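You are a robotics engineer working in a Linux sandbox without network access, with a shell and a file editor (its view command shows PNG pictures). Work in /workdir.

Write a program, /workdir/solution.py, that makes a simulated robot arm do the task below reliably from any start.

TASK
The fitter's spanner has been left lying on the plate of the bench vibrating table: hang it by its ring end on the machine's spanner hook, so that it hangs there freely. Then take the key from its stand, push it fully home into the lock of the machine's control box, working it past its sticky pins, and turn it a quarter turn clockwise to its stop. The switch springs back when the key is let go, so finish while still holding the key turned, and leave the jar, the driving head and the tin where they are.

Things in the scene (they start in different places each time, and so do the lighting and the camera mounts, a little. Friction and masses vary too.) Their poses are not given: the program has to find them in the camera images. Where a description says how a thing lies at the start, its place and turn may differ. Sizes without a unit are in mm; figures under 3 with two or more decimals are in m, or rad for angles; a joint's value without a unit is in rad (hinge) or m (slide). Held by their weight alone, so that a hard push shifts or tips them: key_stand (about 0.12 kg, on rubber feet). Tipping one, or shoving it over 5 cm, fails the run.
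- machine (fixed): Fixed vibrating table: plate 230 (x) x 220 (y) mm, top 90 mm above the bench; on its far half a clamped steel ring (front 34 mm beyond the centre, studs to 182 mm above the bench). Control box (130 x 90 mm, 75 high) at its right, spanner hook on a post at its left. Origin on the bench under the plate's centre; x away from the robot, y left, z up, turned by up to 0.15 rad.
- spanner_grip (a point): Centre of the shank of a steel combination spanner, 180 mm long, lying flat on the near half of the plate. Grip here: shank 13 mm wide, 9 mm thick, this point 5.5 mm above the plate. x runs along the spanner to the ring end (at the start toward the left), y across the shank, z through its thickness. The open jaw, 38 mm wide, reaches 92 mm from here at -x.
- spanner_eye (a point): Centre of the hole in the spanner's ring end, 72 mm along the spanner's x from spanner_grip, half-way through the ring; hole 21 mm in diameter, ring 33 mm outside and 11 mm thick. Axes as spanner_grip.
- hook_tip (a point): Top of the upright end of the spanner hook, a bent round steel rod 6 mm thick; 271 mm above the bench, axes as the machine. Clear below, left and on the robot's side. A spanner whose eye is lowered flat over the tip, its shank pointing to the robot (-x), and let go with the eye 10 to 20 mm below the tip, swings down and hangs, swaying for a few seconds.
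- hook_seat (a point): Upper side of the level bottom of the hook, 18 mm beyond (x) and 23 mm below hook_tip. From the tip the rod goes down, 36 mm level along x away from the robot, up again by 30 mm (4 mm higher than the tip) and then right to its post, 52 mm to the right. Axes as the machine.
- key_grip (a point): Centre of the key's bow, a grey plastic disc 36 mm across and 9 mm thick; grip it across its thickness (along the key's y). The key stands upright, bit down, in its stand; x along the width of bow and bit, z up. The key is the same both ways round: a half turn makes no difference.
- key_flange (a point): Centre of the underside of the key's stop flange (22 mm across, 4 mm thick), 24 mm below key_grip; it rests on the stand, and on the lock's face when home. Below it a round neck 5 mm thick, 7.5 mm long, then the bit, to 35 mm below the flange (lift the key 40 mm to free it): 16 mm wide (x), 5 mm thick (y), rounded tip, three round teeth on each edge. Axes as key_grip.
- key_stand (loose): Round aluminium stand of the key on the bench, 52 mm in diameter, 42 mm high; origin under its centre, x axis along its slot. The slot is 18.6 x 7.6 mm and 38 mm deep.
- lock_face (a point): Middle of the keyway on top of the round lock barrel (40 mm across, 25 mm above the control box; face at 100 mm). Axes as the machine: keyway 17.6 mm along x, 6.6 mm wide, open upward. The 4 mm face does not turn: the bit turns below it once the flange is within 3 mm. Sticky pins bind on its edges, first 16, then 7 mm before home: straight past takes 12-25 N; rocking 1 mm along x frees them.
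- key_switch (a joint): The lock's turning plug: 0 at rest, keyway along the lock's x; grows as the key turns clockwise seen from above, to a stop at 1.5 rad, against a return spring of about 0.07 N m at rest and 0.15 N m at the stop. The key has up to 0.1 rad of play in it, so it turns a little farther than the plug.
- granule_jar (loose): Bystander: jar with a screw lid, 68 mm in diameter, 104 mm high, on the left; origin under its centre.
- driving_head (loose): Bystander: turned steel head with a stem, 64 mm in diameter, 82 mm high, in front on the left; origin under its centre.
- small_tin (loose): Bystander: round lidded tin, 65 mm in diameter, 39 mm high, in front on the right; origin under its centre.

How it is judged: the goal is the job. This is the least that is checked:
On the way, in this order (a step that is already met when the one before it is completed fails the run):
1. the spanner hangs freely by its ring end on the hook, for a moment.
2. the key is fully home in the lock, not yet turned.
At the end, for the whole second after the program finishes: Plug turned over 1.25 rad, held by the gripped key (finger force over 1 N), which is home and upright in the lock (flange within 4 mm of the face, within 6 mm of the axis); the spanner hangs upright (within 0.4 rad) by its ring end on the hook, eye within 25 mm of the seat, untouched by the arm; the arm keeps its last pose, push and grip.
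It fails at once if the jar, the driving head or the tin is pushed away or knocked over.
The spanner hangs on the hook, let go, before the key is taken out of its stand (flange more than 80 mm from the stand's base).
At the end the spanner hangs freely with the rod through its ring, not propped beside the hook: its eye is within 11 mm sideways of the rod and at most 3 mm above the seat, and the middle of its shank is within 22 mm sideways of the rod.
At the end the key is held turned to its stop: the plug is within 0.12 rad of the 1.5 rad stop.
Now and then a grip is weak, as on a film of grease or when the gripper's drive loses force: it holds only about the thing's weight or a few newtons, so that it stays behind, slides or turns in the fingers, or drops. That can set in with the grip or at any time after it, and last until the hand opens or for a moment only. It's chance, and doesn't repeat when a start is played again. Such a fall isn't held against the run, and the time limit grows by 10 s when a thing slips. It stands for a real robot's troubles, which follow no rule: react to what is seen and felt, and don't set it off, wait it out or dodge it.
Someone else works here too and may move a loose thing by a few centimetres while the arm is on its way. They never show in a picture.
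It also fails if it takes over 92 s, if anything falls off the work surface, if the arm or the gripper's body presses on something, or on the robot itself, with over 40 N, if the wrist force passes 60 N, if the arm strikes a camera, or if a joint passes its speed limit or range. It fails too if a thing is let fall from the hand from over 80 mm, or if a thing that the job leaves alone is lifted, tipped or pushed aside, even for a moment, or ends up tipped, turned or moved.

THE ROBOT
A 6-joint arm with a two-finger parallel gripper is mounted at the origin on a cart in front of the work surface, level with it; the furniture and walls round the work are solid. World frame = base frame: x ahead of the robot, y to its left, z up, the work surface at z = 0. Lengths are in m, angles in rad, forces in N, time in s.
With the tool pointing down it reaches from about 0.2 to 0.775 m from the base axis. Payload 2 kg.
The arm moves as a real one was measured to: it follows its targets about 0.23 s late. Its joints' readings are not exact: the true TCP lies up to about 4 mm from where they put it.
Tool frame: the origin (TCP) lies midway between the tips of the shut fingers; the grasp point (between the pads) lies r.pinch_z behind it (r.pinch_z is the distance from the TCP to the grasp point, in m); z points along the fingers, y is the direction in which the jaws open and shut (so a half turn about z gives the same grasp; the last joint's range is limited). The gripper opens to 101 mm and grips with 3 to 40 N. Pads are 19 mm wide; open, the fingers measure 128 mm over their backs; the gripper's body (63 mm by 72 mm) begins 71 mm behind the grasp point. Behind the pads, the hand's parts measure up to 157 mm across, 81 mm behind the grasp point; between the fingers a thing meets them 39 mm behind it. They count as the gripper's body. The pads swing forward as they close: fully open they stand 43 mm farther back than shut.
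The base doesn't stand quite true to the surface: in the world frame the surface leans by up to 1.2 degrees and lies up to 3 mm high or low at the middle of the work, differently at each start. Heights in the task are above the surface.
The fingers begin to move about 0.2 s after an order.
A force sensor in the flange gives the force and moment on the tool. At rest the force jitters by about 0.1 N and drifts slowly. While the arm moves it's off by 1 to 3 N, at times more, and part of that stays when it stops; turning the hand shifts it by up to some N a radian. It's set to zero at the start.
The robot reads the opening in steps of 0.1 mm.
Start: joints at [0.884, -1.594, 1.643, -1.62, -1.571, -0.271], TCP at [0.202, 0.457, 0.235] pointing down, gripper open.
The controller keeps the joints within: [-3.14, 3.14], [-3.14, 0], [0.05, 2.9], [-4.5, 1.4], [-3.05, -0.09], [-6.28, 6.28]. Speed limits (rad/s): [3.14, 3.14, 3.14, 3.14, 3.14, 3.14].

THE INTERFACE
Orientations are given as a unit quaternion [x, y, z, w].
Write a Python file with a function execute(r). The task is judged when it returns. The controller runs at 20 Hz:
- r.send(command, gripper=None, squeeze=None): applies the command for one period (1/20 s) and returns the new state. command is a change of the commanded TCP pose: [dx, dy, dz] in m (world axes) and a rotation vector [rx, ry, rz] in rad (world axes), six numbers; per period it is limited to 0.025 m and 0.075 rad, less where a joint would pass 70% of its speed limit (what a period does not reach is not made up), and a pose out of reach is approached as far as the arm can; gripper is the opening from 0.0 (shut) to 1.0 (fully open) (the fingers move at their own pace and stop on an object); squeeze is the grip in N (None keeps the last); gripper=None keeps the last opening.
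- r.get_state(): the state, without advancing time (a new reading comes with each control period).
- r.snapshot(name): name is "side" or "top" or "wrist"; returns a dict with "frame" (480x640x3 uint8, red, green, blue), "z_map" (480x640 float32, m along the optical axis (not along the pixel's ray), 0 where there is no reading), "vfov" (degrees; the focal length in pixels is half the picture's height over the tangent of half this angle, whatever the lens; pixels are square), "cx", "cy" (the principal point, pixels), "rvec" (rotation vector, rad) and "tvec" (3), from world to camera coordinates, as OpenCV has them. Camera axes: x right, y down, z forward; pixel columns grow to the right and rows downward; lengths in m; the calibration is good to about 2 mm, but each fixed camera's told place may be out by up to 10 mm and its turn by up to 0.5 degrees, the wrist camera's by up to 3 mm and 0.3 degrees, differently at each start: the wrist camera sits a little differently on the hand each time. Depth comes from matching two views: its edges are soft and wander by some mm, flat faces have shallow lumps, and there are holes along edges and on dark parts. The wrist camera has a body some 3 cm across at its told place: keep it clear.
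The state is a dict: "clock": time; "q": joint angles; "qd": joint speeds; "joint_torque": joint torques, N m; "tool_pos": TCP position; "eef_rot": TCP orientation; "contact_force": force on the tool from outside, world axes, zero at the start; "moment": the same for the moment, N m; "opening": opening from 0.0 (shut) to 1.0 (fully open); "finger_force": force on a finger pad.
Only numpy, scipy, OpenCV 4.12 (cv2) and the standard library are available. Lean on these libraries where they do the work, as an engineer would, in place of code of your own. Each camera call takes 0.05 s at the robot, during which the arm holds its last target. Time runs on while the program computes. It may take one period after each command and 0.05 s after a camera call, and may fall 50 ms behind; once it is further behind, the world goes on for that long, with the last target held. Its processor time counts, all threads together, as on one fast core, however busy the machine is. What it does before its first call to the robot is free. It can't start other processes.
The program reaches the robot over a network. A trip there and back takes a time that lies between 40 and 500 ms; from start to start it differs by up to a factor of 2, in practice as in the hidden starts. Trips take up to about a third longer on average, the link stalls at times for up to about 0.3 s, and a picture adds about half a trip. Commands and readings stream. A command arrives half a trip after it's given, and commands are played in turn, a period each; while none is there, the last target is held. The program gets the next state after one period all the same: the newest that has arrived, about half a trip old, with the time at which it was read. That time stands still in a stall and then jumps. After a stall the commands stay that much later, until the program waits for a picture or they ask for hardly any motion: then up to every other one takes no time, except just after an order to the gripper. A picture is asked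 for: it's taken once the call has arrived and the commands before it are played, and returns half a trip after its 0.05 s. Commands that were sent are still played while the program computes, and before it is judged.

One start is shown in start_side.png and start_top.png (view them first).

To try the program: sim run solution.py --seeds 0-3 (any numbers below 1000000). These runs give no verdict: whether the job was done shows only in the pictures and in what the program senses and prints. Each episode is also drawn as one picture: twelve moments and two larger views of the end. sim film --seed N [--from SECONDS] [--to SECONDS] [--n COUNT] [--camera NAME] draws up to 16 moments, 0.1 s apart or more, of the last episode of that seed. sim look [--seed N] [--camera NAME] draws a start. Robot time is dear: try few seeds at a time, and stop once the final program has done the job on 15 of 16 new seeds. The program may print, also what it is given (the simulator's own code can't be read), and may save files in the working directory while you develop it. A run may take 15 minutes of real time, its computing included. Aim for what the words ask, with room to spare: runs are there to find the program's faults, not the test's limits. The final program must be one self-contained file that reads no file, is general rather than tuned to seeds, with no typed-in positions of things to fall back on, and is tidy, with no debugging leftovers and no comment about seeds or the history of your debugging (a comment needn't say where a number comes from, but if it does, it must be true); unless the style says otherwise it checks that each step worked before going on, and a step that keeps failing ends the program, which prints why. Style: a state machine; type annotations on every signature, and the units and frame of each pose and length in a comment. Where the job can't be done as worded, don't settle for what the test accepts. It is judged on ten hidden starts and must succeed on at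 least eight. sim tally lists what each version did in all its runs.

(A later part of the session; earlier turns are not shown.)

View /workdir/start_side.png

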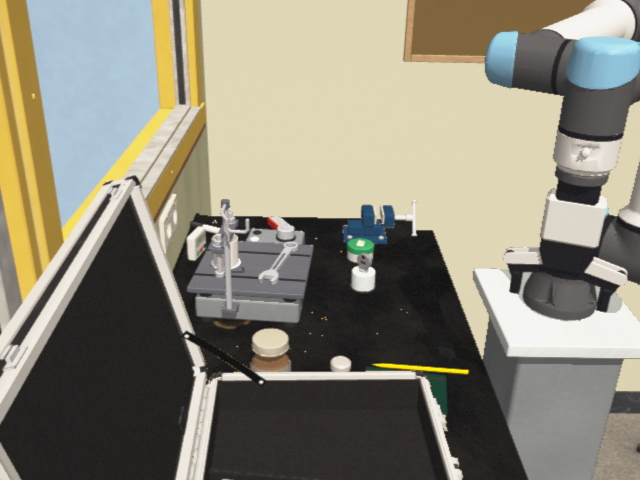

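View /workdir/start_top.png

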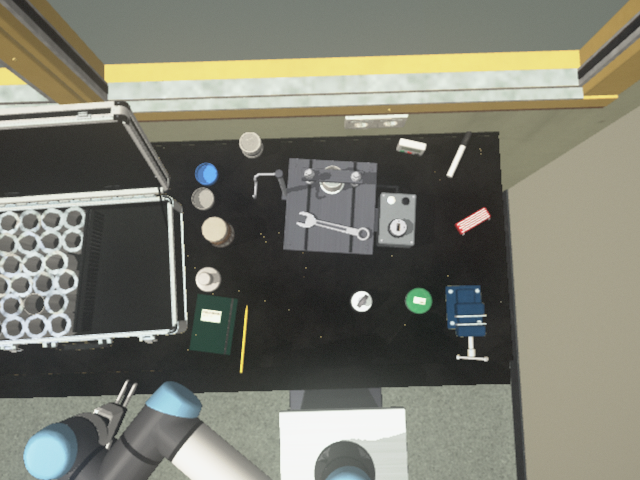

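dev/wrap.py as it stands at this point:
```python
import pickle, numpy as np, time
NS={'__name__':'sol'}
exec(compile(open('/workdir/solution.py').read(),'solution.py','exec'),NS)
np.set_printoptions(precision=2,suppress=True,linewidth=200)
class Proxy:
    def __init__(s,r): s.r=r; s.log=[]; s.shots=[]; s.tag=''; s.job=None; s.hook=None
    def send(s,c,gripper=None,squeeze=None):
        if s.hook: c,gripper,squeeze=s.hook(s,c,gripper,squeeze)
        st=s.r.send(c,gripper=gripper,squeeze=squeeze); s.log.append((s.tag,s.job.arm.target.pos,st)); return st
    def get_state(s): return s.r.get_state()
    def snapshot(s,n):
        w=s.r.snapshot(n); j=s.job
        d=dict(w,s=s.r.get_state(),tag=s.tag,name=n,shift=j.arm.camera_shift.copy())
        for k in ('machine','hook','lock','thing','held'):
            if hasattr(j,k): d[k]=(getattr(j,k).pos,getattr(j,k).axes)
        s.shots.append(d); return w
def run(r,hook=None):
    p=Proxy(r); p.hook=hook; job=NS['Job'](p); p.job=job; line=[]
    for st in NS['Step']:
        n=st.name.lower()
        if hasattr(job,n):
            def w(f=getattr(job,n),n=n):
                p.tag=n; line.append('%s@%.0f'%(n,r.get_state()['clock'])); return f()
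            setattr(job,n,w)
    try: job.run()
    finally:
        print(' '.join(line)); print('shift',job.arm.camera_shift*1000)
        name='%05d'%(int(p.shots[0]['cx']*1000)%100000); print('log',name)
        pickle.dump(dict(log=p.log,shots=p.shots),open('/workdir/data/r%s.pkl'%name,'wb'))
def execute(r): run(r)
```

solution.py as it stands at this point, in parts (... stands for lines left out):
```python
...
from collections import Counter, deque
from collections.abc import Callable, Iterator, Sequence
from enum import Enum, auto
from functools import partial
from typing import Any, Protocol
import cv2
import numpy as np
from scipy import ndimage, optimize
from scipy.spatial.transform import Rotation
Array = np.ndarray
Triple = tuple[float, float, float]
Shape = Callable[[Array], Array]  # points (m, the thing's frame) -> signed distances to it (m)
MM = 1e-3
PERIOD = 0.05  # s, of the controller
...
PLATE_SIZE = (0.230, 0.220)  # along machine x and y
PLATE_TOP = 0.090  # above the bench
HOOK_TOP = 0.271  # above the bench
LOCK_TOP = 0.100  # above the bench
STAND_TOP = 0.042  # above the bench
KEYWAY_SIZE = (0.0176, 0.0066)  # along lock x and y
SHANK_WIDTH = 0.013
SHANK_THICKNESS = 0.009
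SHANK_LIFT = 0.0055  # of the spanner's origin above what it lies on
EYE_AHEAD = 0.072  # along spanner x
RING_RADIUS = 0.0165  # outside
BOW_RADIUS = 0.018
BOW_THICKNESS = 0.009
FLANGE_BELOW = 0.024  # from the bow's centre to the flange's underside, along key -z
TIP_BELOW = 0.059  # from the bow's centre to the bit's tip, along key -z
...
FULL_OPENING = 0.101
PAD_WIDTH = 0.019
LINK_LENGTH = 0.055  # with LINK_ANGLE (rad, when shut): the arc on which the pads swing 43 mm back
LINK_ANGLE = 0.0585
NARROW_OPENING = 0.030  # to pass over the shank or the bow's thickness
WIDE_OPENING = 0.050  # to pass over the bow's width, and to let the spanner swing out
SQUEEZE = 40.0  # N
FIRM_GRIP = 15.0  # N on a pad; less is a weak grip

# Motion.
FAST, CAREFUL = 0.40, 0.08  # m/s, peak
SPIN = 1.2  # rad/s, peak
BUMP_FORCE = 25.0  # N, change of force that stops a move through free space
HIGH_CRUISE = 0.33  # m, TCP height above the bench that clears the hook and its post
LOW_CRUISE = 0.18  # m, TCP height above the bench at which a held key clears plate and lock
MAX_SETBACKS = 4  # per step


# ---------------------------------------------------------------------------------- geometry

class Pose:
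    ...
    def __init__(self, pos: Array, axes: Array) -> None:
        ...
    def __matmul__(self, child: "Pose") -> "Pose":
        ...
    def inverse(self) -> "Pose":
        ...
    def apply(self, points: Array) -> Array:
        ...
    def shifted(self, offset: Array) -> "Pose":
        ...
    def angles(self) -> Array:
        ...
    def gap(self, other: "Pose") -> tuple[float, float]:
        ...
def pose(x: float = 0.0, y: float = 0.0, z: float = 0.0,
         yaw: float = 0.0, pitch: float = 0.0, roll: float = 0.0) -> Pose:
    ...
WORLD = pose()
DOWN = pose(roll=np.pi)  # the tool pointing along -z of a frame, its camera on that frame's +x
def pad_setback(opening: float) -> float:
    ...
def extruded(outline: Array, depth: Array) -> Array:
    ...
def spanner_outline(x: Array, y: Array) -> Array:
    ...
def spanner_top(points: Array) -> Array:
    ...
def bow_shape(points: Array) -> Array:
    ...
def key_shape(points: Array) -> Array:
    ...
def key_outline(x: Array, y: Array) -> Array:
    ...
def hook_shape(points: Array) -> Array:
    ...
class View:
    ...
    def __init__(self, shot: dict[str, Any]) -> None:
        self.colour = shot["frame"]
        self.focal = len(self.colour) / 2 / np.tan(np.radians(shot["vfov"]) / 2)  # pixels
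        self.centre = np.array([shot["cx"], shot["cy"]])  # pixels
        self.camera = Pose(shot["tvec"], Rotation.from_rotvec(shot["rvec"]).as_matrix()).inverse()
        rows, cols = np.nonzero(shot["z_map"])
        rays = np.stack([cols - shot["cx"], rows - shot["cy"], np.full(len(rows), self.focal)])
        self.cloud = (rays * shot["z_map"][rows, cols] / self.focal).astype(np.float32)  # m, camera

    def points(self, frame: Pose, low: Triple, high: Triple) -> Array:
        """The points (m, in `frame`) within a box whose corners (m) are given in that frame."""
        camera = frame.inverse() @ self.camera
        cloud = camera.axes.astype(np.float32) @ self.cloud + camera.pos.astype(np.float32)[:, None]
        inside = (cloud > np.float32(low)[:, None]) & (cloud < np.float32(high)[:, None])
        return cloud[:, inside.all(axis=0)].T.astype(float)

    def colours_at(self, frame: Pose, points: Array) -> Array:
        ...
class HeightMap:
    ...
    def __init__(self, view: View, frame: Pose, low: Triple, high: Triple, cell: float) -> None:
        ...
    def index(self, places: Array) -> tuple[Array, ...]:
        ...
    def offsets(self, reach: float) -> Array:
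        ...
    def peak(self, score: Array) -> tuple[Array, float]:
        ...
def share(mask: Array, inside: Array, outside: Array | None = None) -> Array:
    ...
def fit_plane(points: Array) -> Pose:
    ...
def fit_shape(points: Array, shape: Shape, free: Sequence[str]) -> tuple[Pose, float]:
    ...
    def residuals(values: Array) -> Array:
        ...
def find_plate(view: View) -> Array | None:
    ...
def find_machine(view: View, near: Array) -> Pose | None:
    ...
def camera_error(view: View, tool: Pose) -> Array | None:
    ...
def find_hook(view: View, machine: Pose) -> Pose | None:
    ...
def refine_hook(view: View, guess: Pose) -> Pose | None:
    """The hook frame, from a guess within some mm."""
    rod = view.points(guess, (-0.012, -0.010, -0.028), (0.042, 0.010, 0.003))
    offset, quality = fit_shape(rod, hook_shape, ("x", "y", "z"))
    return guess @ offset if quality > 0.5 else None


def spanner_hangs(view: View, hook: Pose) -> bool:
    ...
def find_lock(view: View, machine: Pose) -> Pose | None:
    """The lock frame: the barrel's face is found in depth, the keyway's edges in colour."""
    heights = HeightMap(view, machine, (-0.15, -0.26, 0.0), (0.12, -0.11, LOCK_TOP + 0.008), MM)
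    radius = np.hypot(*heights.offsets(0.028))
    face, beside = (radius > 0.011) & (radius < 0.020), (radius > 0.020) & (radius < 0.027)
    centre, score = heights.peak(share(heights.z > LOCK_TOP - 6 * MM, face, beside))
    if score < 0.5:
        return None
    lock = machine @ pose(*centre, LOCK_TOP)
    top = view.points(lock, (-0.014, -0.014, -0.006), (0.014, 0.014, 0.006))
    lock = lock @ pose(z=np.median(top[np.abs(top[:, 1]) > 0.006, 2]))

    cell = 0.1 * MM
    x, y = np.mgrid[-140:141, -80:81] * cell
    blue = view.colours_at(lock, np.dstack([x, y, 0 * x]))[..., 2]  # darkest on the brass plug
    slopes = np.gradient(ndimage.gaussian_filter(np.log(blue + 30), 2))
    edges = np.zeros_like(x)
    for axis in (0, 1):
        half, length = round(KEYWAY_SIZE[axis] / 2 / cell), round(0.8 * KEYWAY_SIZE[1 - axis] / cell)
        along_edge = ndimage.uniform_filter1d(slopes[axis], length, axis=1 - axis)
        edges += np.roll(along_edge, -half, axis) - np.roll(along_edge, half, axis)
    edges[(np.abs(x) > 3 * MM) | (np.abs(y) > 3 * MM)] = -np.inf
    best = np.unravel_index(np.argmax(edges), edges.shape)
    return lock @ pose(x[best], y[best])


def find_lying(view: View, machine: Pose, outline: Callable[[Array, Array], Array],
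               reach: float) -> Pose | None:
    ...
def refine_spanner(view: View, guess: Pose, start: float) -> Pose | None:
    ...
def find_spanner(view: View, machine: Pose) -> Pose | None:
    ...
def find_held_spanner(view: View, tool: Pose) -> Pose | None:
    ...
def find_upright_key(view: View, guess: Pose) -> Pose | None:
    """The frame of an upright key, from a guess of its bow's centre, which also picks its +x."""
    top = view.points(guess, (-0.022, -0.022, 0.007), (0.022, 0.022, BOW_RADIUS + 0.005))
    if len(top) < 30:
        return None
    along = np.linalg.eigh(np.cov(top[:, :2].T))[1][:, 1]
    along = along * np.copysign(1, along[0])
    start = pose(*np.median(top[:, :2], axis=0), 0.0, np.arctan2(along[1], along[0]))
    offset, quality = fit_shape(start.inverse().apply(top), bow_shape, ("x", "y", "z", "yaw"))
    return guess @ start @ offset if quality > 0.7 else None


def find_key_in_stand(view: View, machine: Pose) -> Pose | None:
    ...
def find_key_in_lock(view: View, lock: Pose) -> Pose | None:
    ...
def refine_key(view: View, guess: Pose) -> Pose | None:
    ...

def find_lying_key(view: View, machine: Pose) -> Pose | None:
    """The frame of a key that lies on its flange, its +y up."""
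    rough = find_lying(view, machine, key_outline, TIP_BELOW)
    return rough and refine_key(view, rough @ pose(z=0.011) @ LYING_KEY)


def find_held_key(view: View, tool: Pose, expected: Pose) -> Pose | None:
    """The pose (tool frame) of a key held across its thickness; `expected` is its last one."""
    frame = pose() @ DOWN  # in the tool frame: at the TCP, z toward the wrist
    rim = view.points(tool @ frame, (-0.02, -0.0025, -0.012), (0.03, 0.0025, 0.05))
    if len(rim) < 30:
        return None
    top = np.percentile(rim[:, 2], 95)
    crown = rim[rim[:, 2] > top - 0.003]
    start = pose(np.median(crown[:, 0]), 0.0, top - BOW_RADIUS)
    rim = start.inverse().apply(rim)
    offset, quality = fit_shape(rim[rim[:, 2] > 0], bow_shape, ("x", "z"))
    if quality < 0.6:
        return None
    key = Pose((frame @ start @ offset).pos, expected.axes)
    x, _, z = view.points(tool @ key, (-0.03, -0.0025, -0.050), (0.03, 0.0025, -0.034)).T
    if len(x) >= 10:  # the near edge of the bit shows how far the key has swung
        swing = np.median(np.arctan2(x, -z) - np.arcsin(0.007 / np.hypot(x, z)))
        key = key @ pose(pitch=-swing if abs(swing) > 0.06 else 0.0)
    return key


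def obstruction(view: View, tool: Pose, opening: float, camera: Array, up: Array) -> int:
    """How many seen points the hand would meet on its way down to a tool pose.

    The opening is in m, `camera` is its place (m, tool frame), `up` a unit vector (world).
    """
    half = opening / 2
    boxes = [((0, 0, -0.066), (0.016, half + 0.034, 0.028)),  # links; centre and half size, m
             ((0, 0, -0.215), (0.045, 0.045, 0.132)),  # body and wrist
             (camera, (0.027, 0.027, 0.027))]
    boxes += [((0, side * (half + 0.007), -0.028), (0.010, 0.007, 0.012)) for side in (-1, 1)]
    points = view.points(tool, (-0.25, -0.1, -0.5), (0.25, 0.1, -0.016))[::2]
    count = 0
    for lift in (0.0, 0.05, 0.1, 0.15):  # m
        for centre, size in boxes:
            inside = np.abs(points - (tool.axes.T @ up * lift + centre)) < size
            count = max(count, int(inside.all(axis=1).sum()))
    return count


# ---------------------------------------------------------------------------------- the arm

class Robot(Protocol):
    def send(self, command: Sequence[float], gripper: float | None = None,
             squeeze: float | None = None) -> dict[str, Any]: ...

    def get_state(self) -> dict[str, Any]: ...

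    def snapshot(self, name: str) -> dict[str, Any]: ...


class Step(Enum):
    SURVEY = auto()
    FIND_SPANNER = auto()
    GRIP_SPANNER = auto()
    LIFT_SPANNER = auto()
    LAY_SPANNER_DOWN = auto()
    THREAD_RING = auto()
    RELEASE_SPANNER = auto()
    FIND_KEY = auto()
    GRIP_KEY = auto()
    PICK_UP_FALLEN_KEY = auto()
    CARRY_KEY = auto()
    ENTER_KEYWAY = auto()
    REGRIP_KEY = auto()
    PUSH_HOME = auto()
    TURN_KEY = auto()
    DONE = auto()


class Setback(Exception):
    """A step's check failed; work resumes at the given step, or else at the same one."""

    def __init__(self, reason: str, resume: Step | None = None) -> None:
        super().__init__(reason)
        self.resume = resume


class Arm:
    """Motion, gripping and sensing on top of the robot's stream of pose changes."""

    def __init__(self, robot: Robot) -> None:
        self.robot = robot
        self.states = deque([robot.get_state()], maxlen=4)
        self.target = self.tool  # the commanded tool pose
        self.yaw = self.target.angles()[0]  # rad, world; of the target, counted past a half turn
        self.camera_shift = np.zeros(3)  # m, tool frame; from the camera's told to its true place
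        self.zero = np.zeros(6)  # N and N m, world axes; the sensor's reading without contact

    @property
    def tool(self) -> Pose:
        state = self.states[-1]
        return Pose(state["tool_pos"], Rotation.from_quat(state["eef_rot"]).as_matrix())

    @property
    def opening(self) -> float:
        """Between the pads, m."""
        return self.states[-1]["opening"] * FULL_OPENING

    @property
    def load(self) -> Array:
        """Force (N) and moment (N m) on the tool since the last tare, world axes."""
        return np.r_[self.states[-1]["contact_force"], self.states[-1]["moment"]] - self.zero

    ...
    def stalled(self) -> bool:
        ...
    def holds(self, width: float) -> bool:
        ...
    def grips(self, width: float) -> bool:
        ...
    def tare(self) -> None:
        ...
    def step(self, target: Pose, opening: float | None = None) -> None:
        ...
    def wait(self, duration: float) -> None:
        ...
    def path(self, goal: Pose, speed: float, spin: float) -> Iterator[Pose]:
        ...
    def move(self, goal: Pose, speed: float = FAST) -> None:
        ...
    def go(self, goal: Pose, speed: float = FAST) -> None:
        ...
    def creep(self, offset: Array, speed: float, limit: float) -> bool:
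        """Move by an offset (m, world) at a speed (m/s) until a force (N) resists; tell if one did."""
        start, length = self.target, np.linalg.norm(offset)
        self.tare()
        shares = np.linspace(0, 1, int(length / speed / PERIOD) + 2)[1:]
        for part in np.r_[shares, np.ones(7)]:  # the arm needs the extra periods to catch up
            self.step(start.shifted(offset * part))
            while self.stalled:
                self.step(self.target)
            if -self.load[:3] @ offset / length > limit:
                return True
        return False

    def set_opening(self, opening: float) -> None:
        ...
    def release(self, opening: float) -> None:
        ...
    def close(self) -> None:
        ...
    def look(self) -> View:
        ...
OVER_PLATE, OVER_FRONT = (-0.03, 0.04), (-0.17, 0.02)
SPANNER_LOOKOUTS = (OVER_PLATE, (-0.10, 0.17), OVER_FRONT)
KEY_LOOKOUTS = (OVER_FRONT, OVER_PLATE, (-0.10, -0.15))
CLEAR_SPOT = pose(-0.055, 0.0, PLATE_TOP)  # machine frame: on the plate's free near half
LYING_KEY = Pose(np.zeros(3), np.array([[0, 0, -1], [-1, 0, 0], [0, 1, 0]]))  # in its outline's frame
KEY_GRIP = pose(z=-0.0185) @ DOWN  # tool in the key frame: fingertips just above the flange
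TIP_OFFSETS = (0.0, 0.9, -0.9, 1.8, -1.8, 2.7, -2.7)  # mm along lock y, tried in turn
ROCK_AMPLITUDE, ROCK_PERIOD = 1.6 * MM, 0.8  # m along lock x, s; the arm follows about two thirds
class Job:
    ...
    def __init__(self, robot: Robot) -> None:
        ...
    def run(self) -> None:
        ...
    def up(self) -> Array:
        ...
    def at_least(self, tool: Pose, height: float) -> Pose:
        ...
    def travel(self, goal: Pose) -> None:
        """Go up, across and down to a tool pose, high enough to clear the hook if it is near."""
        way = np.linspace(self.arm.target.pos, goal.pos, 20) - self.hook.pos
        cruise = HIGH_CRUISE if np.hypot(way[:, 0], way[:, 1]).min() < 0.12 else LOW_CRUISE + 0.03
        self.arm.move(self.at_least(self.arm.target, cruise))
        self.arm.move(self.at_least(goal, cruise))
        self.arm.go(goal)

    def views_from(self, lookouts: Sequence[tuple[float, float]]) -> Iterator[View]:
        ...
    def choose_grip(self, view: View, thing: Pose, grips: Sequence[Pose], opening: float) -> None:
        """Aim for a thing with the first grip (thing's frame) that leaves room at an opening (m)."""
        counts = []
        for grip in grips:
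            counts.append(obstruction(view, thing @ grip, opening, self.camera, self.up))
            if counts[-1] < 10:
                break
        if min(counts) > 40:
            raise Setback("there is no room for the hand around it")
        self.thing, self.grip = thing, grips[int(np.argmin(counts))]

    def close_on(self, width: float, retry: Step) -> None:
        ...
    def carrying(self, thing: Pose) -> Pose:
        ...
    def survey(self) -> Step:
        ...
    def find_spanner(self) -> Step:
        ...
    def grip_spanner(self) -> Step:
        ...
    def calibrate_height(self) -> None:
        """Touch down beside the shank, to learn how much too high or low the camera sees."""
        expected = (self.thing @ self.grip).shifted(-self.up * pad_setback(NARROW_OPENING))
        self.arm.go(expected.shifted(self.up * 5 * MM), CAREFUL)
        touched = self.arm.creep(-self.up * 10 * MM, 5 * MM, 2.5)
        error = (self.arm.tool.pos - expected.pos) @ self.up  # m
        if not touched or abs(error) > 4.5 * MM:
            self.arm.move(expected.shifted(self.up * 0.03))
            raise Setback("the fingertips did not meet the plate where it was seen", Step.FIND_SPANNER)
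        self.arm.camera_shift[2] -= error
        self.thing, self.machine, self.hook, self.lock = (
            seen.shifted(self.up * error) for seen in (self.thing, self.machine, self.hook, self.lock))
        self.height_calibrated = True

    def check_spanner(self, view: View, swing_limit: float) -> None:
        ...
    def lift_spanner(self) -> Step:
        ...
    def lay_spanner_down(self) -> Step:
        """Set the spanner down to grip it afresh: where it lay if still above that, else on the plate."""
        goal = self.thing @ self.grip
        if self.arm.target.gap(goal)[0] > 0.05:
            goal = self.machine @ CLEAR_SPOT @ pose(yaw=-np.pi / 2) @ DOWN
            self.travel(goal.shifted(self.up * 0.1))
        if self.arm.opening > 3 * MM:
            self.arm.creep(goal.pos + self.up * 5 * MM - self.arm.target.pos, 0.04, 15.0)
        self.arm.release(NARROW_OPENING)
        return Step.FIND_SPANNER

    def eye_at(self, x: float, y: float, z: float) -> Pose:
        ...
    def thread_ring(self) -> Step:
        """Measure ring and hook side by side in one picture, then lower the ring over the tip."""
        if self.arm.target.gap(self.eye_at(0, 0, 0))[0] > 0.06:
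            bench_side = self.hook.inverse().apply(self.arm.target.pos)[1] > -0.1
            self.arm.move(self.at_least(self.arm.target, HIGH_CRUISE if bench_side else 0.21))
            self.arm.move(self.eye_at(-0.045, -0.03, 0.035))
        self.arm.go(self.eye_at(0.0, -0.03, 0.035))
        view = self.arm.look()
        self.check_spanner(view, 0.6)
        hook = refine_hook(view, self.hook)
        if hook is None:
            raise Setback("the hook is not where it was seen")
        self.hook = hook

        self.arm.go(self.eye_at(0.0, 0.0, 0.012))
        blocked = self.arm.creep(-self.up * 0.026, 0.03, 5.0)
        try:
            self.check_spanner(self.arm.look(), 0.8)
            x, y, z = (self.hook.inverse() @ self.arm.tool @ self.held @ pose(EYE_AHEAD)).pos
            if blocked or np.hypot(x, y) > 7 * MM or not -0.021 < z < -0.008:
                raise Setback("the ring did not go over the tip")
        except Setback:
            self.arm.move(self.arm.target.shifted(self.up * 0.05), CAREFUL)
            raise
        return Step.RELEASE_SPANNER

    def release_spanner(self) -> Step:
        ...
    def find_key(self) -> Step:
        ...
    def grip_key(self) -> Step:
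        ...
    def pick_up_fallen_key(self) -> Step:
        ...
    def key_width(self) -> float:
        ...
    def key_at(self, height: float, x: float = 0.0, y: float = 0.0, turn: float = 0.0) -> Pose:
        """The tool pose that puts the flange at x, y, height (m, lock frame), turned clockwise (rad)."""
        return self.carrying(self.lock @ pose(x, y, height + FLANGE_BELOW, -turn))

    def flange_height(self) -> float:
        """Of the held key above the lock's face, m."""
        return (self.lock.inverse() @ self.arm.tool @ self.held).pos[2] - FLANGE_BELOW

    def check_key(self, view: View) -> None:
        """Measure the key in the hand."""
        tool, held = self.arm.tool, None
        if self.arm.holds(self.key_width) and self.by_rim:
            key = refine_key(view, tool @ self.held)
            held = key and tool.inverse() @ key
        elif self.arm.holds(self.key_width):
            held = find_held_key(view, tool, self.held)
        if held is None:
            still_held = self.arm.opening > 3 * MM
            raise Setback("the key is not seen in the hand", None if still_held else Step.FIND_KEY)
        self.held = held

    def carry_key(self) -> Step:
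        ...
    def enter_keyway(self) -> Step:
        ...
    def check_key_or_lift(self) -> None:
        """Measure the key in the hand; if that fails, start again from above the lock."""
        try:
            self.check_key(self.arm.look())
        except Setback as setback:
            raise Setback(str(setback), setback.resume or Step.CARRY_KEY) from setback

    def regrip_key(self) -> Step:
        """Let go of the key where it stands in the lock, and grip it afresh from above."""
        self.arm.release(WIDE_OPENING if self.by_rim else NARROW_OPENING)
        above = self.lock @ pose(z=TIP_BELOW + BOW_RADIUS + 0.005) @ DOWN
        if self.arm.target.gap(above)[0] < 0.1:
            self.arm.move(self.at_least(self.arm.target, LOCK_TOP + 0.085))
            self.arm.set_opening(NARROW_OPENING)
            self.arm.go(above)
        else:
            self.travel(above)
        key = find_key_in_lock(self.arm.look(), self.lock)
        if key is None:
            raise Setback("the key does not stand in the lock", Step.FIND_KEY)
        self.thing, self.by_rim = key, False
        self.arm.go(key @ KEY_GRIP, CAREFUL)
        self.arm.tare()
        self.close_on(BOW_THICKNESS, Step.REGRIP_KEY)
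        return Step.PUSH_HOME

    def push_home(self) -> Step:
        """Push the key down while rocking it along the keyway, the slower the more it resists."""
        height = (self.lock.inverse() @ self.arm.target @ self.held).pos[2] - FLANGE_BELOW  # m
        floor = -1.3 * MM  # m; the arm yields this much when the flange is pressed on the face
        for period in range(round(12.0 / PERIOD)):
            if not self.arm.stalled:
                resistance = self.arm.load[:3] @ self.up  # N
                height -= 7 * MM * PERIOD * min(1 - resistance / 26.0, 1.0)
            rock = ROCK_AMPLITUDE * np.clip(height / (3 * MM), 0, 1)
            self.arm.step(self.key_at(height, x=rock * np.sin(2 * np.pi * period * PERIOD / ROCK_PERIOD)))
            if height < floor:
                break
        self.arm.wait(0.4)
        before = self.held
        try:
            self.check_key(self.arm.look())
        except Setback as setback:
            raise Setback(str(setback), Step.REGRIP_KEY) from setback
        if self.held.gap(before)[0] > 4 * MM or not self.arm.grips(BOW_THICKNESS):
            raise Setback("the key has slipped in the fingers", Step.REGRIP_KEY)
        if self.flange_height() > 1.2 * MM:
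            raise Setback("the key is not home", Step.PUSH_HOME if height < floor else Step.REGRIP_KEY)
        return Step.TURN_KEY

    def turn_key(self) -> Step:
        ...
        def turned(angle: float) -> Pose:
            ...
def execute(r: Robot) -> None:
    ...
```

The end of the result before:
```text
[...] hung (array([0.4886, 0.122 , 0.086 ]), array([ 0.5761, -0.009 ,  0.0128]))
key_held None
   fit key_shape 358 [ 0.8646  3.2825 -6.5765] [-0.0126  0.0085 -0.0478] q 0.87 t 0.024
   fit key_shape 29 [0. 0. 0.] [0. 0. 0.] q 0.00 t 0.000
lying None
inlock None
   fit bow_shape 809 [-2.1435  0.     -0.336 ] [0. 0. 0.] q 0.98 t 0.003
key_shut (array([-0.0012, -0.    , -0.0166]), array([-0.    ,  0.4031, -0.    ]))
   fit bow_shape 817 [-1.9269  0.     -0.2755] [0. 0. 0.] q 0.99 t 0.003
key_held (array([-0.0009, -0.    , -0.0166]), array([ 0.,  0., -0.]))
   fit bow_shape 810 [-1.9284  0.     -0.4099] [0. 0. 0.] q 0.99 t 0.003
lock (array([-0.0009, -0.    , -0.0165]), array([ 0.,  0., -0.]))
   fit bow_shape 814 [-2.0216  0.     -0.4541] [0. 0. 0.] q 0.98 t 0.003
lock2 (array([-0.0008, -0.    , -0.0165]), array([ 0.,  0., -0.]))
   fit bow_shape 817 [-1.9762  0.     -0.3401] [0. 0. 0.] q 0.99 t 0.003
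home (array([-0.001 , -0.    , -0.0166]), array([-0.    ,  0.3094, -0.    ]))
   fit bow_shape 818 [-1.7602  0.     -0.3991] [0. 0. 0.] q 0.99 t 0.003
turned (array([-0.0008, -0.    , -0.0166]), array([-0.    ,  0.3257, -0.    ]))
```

```bash
cd /workdir; cat > dev/ed.py <<'E'
def edit(*pairs):
    s=open('/workdir/solution.py').read()
    for a,b in pairs:
        if isinstance(a,tuple):
            i=s.index(a[0]); j=s.index(a[1],i); s=s[:i]+b+s[j:]
        else:
            assert s.count(a)==1,(s.count(a),a); s=s.replace(a,b)
    open('/workdir/solution.py','w').write(s)
E
cat > /tmp/e.py <<'E'
import sys; sys.path.insert(0,'dev')
from ed import edit
edit(
(('        rows, cols = np.nonzero(shot','    def points(self'),'''        depth, window = shot["z_map"], np.ones((3, 3), np.uint8)
        spread = cv2.dilate(depth, window) - cv2.erode(np.where(depth > 0, depth, np.inf), window)
        rows, cols = np.nonzero((depth > 0) & (spread < 0.05 * depth))  # soft edges float in the air
        rays = np.stack([cols - shot["cx"], rows - shot["cy"], np.full(len(rows), self.focal)])
        self.cloud = (rays * depth[rows, cols] / self.focal).astype(np.float32)  # m, camera frame

'''),
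('hook_shape, ("x", "y", "z"))','hook_shape, ("x", "y"))'),
('    return guess @ start @ offset if quality > 0.7 else None','    return guess @ start @ offset if quality > 0.7 and abs(offset.pos[2]) < 6 * MM else None'),
(('def find_held_key','def obstruction'),'''def find_held_bow(view: View, tool: Pose) -> Array | None:
    """The centre (m, tool frame) of the bow of a key held across its thickness."""
    rim = view.points(tool @ DOWN, (-0.02, -0.0025, -0.012), (0.03, 0.0025, 0.05))
    if len(rim) < 30:
        return None
    top = np.percentile(rim[:, 2], 95)
    start = pose(np.median(rim[rim[:, 2] > top - 0.003, 0]), 0.0, top - BOW_RADIUS)
    rim = start.inverse().apply(rim)
    offset, quality = fit_shape(rim[rim[:, 2] > 0], bow_shape, ("x", "z"))
    return (DOWN @ start @ offset).pos if quality > 0.6 else None


def key_swing(view: View, key: Pose) -> float:
    """How far (rad, about key y) the near edge of a free bit shows the key to have swung."""
    x, _, z = view.points(key, (-0.03, -0.0025, -0.050), (0.03, 0.0025, -0.034)).T
    if len(x) < 10:
        return 0.0
    swing = float(np.median(np.arcsin(0.007 / np.hypot(x, z)) - np.arctan2(x, -z)))
    return swing if abs(swing) > 0.06 else 0.0


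'''),
(('def obstruction','    half = opening / 2\n'),'''def obstruction(scene: Array, tool: Pose, opening: float, camera: Array) -> int:
    """How many points of a scene the hand would meet on its way down to a tool pose.

    Scene (m) and tool are in the machine frame; the opening is in m, and `camera` is the wrist
    camera's place (m, tool frame).
    """
'''),
('    points = view.points(tool, (-0.25, -0.1, -0.5), (0.25, 0.1, -0.016))[::2]\n','''    points = tool.inverse().apply(scene)
    points = points[(points[:, 2] < -0.016) & (np.abs(points[:, 1]) < 0.1)]
'''),
('(tool.axes.T @ up * lift + centre)','(tool.axes[2] * lift + centre)'),
('''        counts = []
        for grip in grips:
            counts.append(obstruction(view, thing @ grip, opening, self.camera, self.up))
''','''        scene = view.points(self.machine, (-0.6, -0.6, 0.0), (0.4, 0.6, HOOK_TOP + 0.02))[::2]
        counts = []
        for grip in grips:
            tool = self.machine.inverse() @ thing @ grip
            counts.append(obstruction(scene, tool, opening, self.camera))
'''),
('''            if -self.load[:3] @ offset / length > limit:
                return True
''','''            if -self.load[:3] @ offset / length > limit:
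                self.step(start.shifted(offset * ((self.tool.pos - start.pos) @ offset) / length ** 2))
                return True
'''),
('''        """Move by an offset (m, world) at a speed (m/s) until a force (N) resists; tell if one did."""
''','''        """Move by an offset (m, world) at a speed (m/s), and tell whether a force (N) resisted.

        If one did, the target is taken back to where it was met.
        """
'''),
('error = (self.arm.tool.pos - expected.pos)','error = (self.arm.target.pos - expected.pos)'),
('''            bench_side = self.hook.inverse().apply(self.arm.target.pos)[1] > -0.1
            self.arm.move(self.at_least(self.arm.target, HIGH_CRUISE if bench_side else 0.21))
''','''            past_post = self.hook.inverse().apply(self.arm.target.pos)[1] > -0.1
            self.arm.move(self.at_least(self.arm.target, HIGH_CRUISE if past_post else LOW_CRUISE))
'''),
('LOW_CRUISE = 0.18  # m, TCP height above the bench at which a held key clears plate and lock','''LOW_CRUISE = 0.21  # m, TCP height above the bench that clears the studs
KEY_CRUISE = 0.18  # m, TCP height above the bench at which a held key clears plate and lock'''),
('LOW_CRUISE + 0.03','LOW_CRUISE'),
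(('    def check_key(self','    def regrip_key'),'''    def check_key(self, view: View, resume: Step) -> None:
        """Measure the key in the hand; if it is there but can't be made out, resume at a step."""
        tool, held = self.arm.tool, None
        if not self.arm.holds(self.key_width):
            raise Setback("the key is not in the hand", Step.FIND_KEY if self.arm.empty else resume)
        if self.by_rim:
            key = refine_key(view, tool @ self.held)
            held = key and tool.inverse() @ key
        elif (bow := find_held_bow(view, tool)) is not None:
            held = Pose(bow, self.held.axes)
        if held is None:
            raise Setback("the key is not seen in the hand", resume)
        self.held = held

    def carry_key(self) -> Step:
        """Bring the key beside the lock, and measure both in one picture."""
        self.arm.move(self.at_least(self.arm.target, KEY_CRUISE))
        if self.arm.empty:
            raise Setback("the key stayed behind", Step.FIND_KEY)
        beside = self.key_at(0.06, x=0.0 if self.by_rim else -0.027)
        self.arm.move(self.at_least(beside, KEY_CRUISE))
        self.arm.go(beside)
        view = self.arm.look()
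        self.check_key(view, Step.CARRY_KEY)
        if not self.by_rim:
            self.held = self.held @ pose(pitch=key_swing(view, self.arm.tool @ self.held))
        lock = find_lock(view, self.machine)
        if lock is None:
            raise Setback("the lock is not in the wrist picture")
        self.lock = lock
        return Step.ENTER_KEYWAY

    def enter_keyway(self) -> Step:
        """Lower the bit into the keyway; if it meets the face, try a little to either side."""
        bit = TIP_BELOW - FLANGE_BELOW  # m
        for offset in np.array(TIP_OFFSETS) * MM:
            self.arm.go(self.key_at(bit + 2 * MM, y=offset), CAREFUL)
            if not self.arm.creep(-self.up * 0.012, 8 * MM, 4.0):
                self.lock = self.lock @ pose(y=offset)
                break
            self.arm.go(self.key_at(bit + 3 * MM, y=offset), CAREFUL)
            self.check_key(self.arm.look(), Step.CARRY_KEY)
        else:
            raise Setback("the bit does not enter the keyway", Step.CARRY_KEY)
        if not self.by_rim:
            self.check_key(self.arm.look(), Step.CARRY_KEY)
            if self.flange_height() > bit - 6 * MM:
                raise Setback("the key slid up in the fingers instead of going in", Step.CARRY_KEY)
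            if self.held.gap(KEY_GRIP.inverse())[0] < 4 * MM:
                return Step.PUSH_HOME
        self.arm.creep(self.key_at(0.016).pos - self.arm.target.pos, 0.012, 4.0)
        return Step.REGRIP_KEY

'''),
('''        try:
            self.check_key(self.arm.look())
        except Setback as setback:
            raise Setback(str(setback), Step.REGRIP_KEY) from setback
''','''        self.check_key(self.arm.look(), Step.REGRIP_KEY)
'''),
('            if height < floor:\n','            if height < floor or self.arm.empty:\n'),
('        if self.arm.opening > 3 * MM:\n','        if not self.arm.empty:\n'),
('''    @property
    def load(self)''','''    @property
    def empty(self) -> bool:
        """Whether the fingers have shut on nothing."""
        return self.opening < 3 * MM

    @property
    def load(self)'''),
('share(heights.z > LOCK_TOP - 6 * MM, face, beside))','share(heights.seen & (heights.z > LOCK_TOP - 6 * MM), face, beside))'),
)
E
python3 /tmp/e.py; sed -i 's/obstruction(V(.over.),.*axes\[:,2\])/obstruction(V("over").points(m,(-.6,-.6,0),(.4,.6,.29))[::2],m.inverse()@sp@pose(z=-.0055)@DOWN,.03,np.array([.08,.018,-.173]))/; s/P(k,find_held_key.*/print(k,b:=find_held_bow(V(k),tool(d[k])),key_swing(V(k),tool(d[k])@Pose(b,DOWN.axes)@pose(pitch=-0.15)))/' dev/t4.py; python3 dev/t4.py;  sim run dev/wrap.py --seeds 1-3
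```

```text
[ 0.0016 -0.0014  0.    ] [ 0.0016 -0.0014  0.    ]
m (array([ 0.6583, -0.0014,  0.0006]), array([-0.1419,  0.0013,  0.0155]))
   fit hook_shape 442 [2.0391 0.8053 0.    ] [0. 0. 0.] q 0.80 t 0.012
hook (array([0.6642, 0.1641, 0.2742]), array([-0.1419,  0.0013,  0.0155]))
   fit hook_shape 378 [-0.7178 -0.1892  0.    ] [0. 0. 0.] q 0.83 t 0.003
hook2 (array([0.6634, 0.164 , 0.2742]), array([-0.1419,  0.0013,  0.0155]))
lock (array([ 0.5893, -0.1639,  0.098 ]), array([-0.1419,  0.0013,  0.0155]))
lock (array([ 0.5887, -0.1648,  0.0999]), array([-0.1419,  0.0013,  0.0155]))
   fit spanner_top 1592 [1.2255 2.6907 0.    ] [-0.0233  0.      0.    ] q 0.80 t 0.005
sp (array([0.6141, 0.009 , 0.0957]), array([-2.0093,  0.0157, -0.0058]))
0.2518749237060547
   fit spanner_top 3442 [0.8268 0.9941 0.    ] [0.0131 0.     0.    ] q 0.85 t 0.005
sp2 (array([0.6149, 0.0083, 0.0971]), array([-1.9962,  0.019 , -0.0056]))
0 0.014030218124389648
   fit spanner_top 4407 [ 0.8645 -0.3037  0.    ] [-0.0011  0.      0.    ] q 0.91 t 0.005
sp_held (array([-0.0007,  0.0003, -0.0051]), array([ 0.0011, -0.0074, -0.    ]))
   fit spanner_top 4221 [ 1.2851 -0.1031  0.    ] [-0.0061  0.      0.    ] q 0.93 t 0.004
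hook (array([-0.0006,  0.0001, -0.0052]), array([ 0.0061, -0.0103, -0.0001]))
   fit spanner_top 4174 [1.2726 0.3776 0.    ] [-0.0141  0.      0.    ] q 0.94 t 0.004
hook2 (array([-0.0006, -0.0004, -0.0049]), array([ 0.0141, -0.0009, -0.    ]))
   fit spanner_top 4389 [ 0.5115 -0.2036  0.    ] [-0.0019  0.      0.    ] q 0.90 t 0.005
hook3 (array([-0.0006,  0.0002, -0.0054]), array([ 0.0019, -0.0155, -0.    ]))
[('over', np.False_), ('hook', np.False_), ('hung', np.True_)]
   fit bow_shape 84 [-5.9125  2.1214 -2.0675] [-0.027  0.     0.   ] q 0.76 t 0.004
over (array([0.4917, 0.1334, 0.0665]), array([-0.6499,  0.0087,  0.0129]))
   fit bow_shape 682 [-2.1577  1.8175  0.5185] [-0.0893  0.      0.    ] q 0.98 t 0.005
key (array([0.4932, 0.1314, 0.0691]), array([-0.7027,  0.0094,  0.0124]))
hung None
key_held None
   fit key_shape 129 [ 3.8752 10.5068 -5.2121] [ 2.3923 -0.212   2.9416] q 0.83 t 0.021
   fit key_shape 180 [-1.3734 -0.1335 -0.8129] [0.0068 0.0403 0.0329] q 0.92 t 0.011
lying (array([0.8291, 0.2166, 0.0239]), array([ 2.1486, -0.7314,  1.163 ]))
inlock None
   fit bow_shape 803 [-2.175   0.     -0.3191] [0. 0. 0.] q 0.99 t 0.003
key_shut [-0.0012 -0.     -0.0166] -0.2804351732710645
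   fit bow_shape 799 [-1.8965  0.     -0.2639] [0. 0. 0.] q 0.99 t 0.003
key_held [-0.001  -0.     -0.0166] 0.14066971806598394
   fit bow_shape 787 [-1.9867  0.     -0.3879] [0. 0. 0.] q 0.99 t 0.003
lock [-0.001  -0.     -0.0165] 0.15010601061880027
   fit bow_shape 793 [-2.0933  0.     -0.4321] [0. 0. 0.] q 0.98 t 0.003
lock2 [-0.0008 -0.     -0.0165] 0.1534880185805857
   fit bow_shape 799 [-2.047   0.     -0.3337] [0. 0. 0.] q 0.99 t 0.003
home [-0.001  -0.     -0.0167] -0.14080865399846645
   fit bow_shape 803 [-1.8315  0.     -0.3776] [0. 0. 0.] q 0.99 t 0.003
turned [-0.0009 -0.     -0.0166] -0.1580857230145581
seed 1: ran (47.53 s, 0.3 s of it while the program computed)
  peaks (forces smoothed over 0.04 s; joint_speed as a share of its limit): {'wrist_N': 15.07, 'joint_speed': 0.41}
  printed:
    Done: the spanner hangs on the hook and the key is held at its stop.
    survey@0 find_spanner@3 grip_spanner@5 lift_spanner@12 thread_ring@14 release_spanner@20 find_key@22 grip_key@24 carry_key@30 enter_keyway@32 push_home@36 turn_key@41
    shift [1.06 1.34 0.22]
    log 17952
seed 2: ran (57.27 s, 0.53 s of it while the program computed)
  peaks (forces smoothed over 0.04 s; joint_speed as a share of its limit): {'wrist_N': 16.59, 'joint_speed': 0.43}
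  printed:
    13.1 s, LIFT_SPANNER: the spanner is not in the hand
    Done: the spanner hangs on the hook and the key is held at its stop.
    survey@0 find_spanner@4 grip_spanner@5 lift_spanner@12 find_spanner@13 grip_spanner@17 lift_spanner@22 thread_ring@23 release_spanner@29 find_key@32 grip_key@34 carry_key@39 enter_keyway@42 push_home@45 turn_key@50
    shift [ 2.16 -0.82 -1.42]
    log 17952
seed 3: ran (48.43 s, 0.29 s of it while the program computed)
  peaks (forces smoothed over 0.04 s; joint_speed as a share of its limit): {'wrist_N': 23.5, 'joint_speed': 0.44}
  printed:
    Done: the spanner hangs on the hook and the key is held at its stop.
    survey@0 find_spanner@4 grip_spanner@5 lift_spanner@12 thread_ring@14 release_spanner@20 find_key@22 grip_key@24 carry_key@30 enter_keyway@33 push_home@36 turn_key@41
    shift [ 0.06 -0.59 -0.49]
    log 17952
seed 1 drawn, picture: /workdir/pics/film_6_1.png
seed 2 drawn, picture: /workdir/pics/film_6_2.png
seed 3 drawn, picture: /workdir/pics/film_6_3.png
3 run
```

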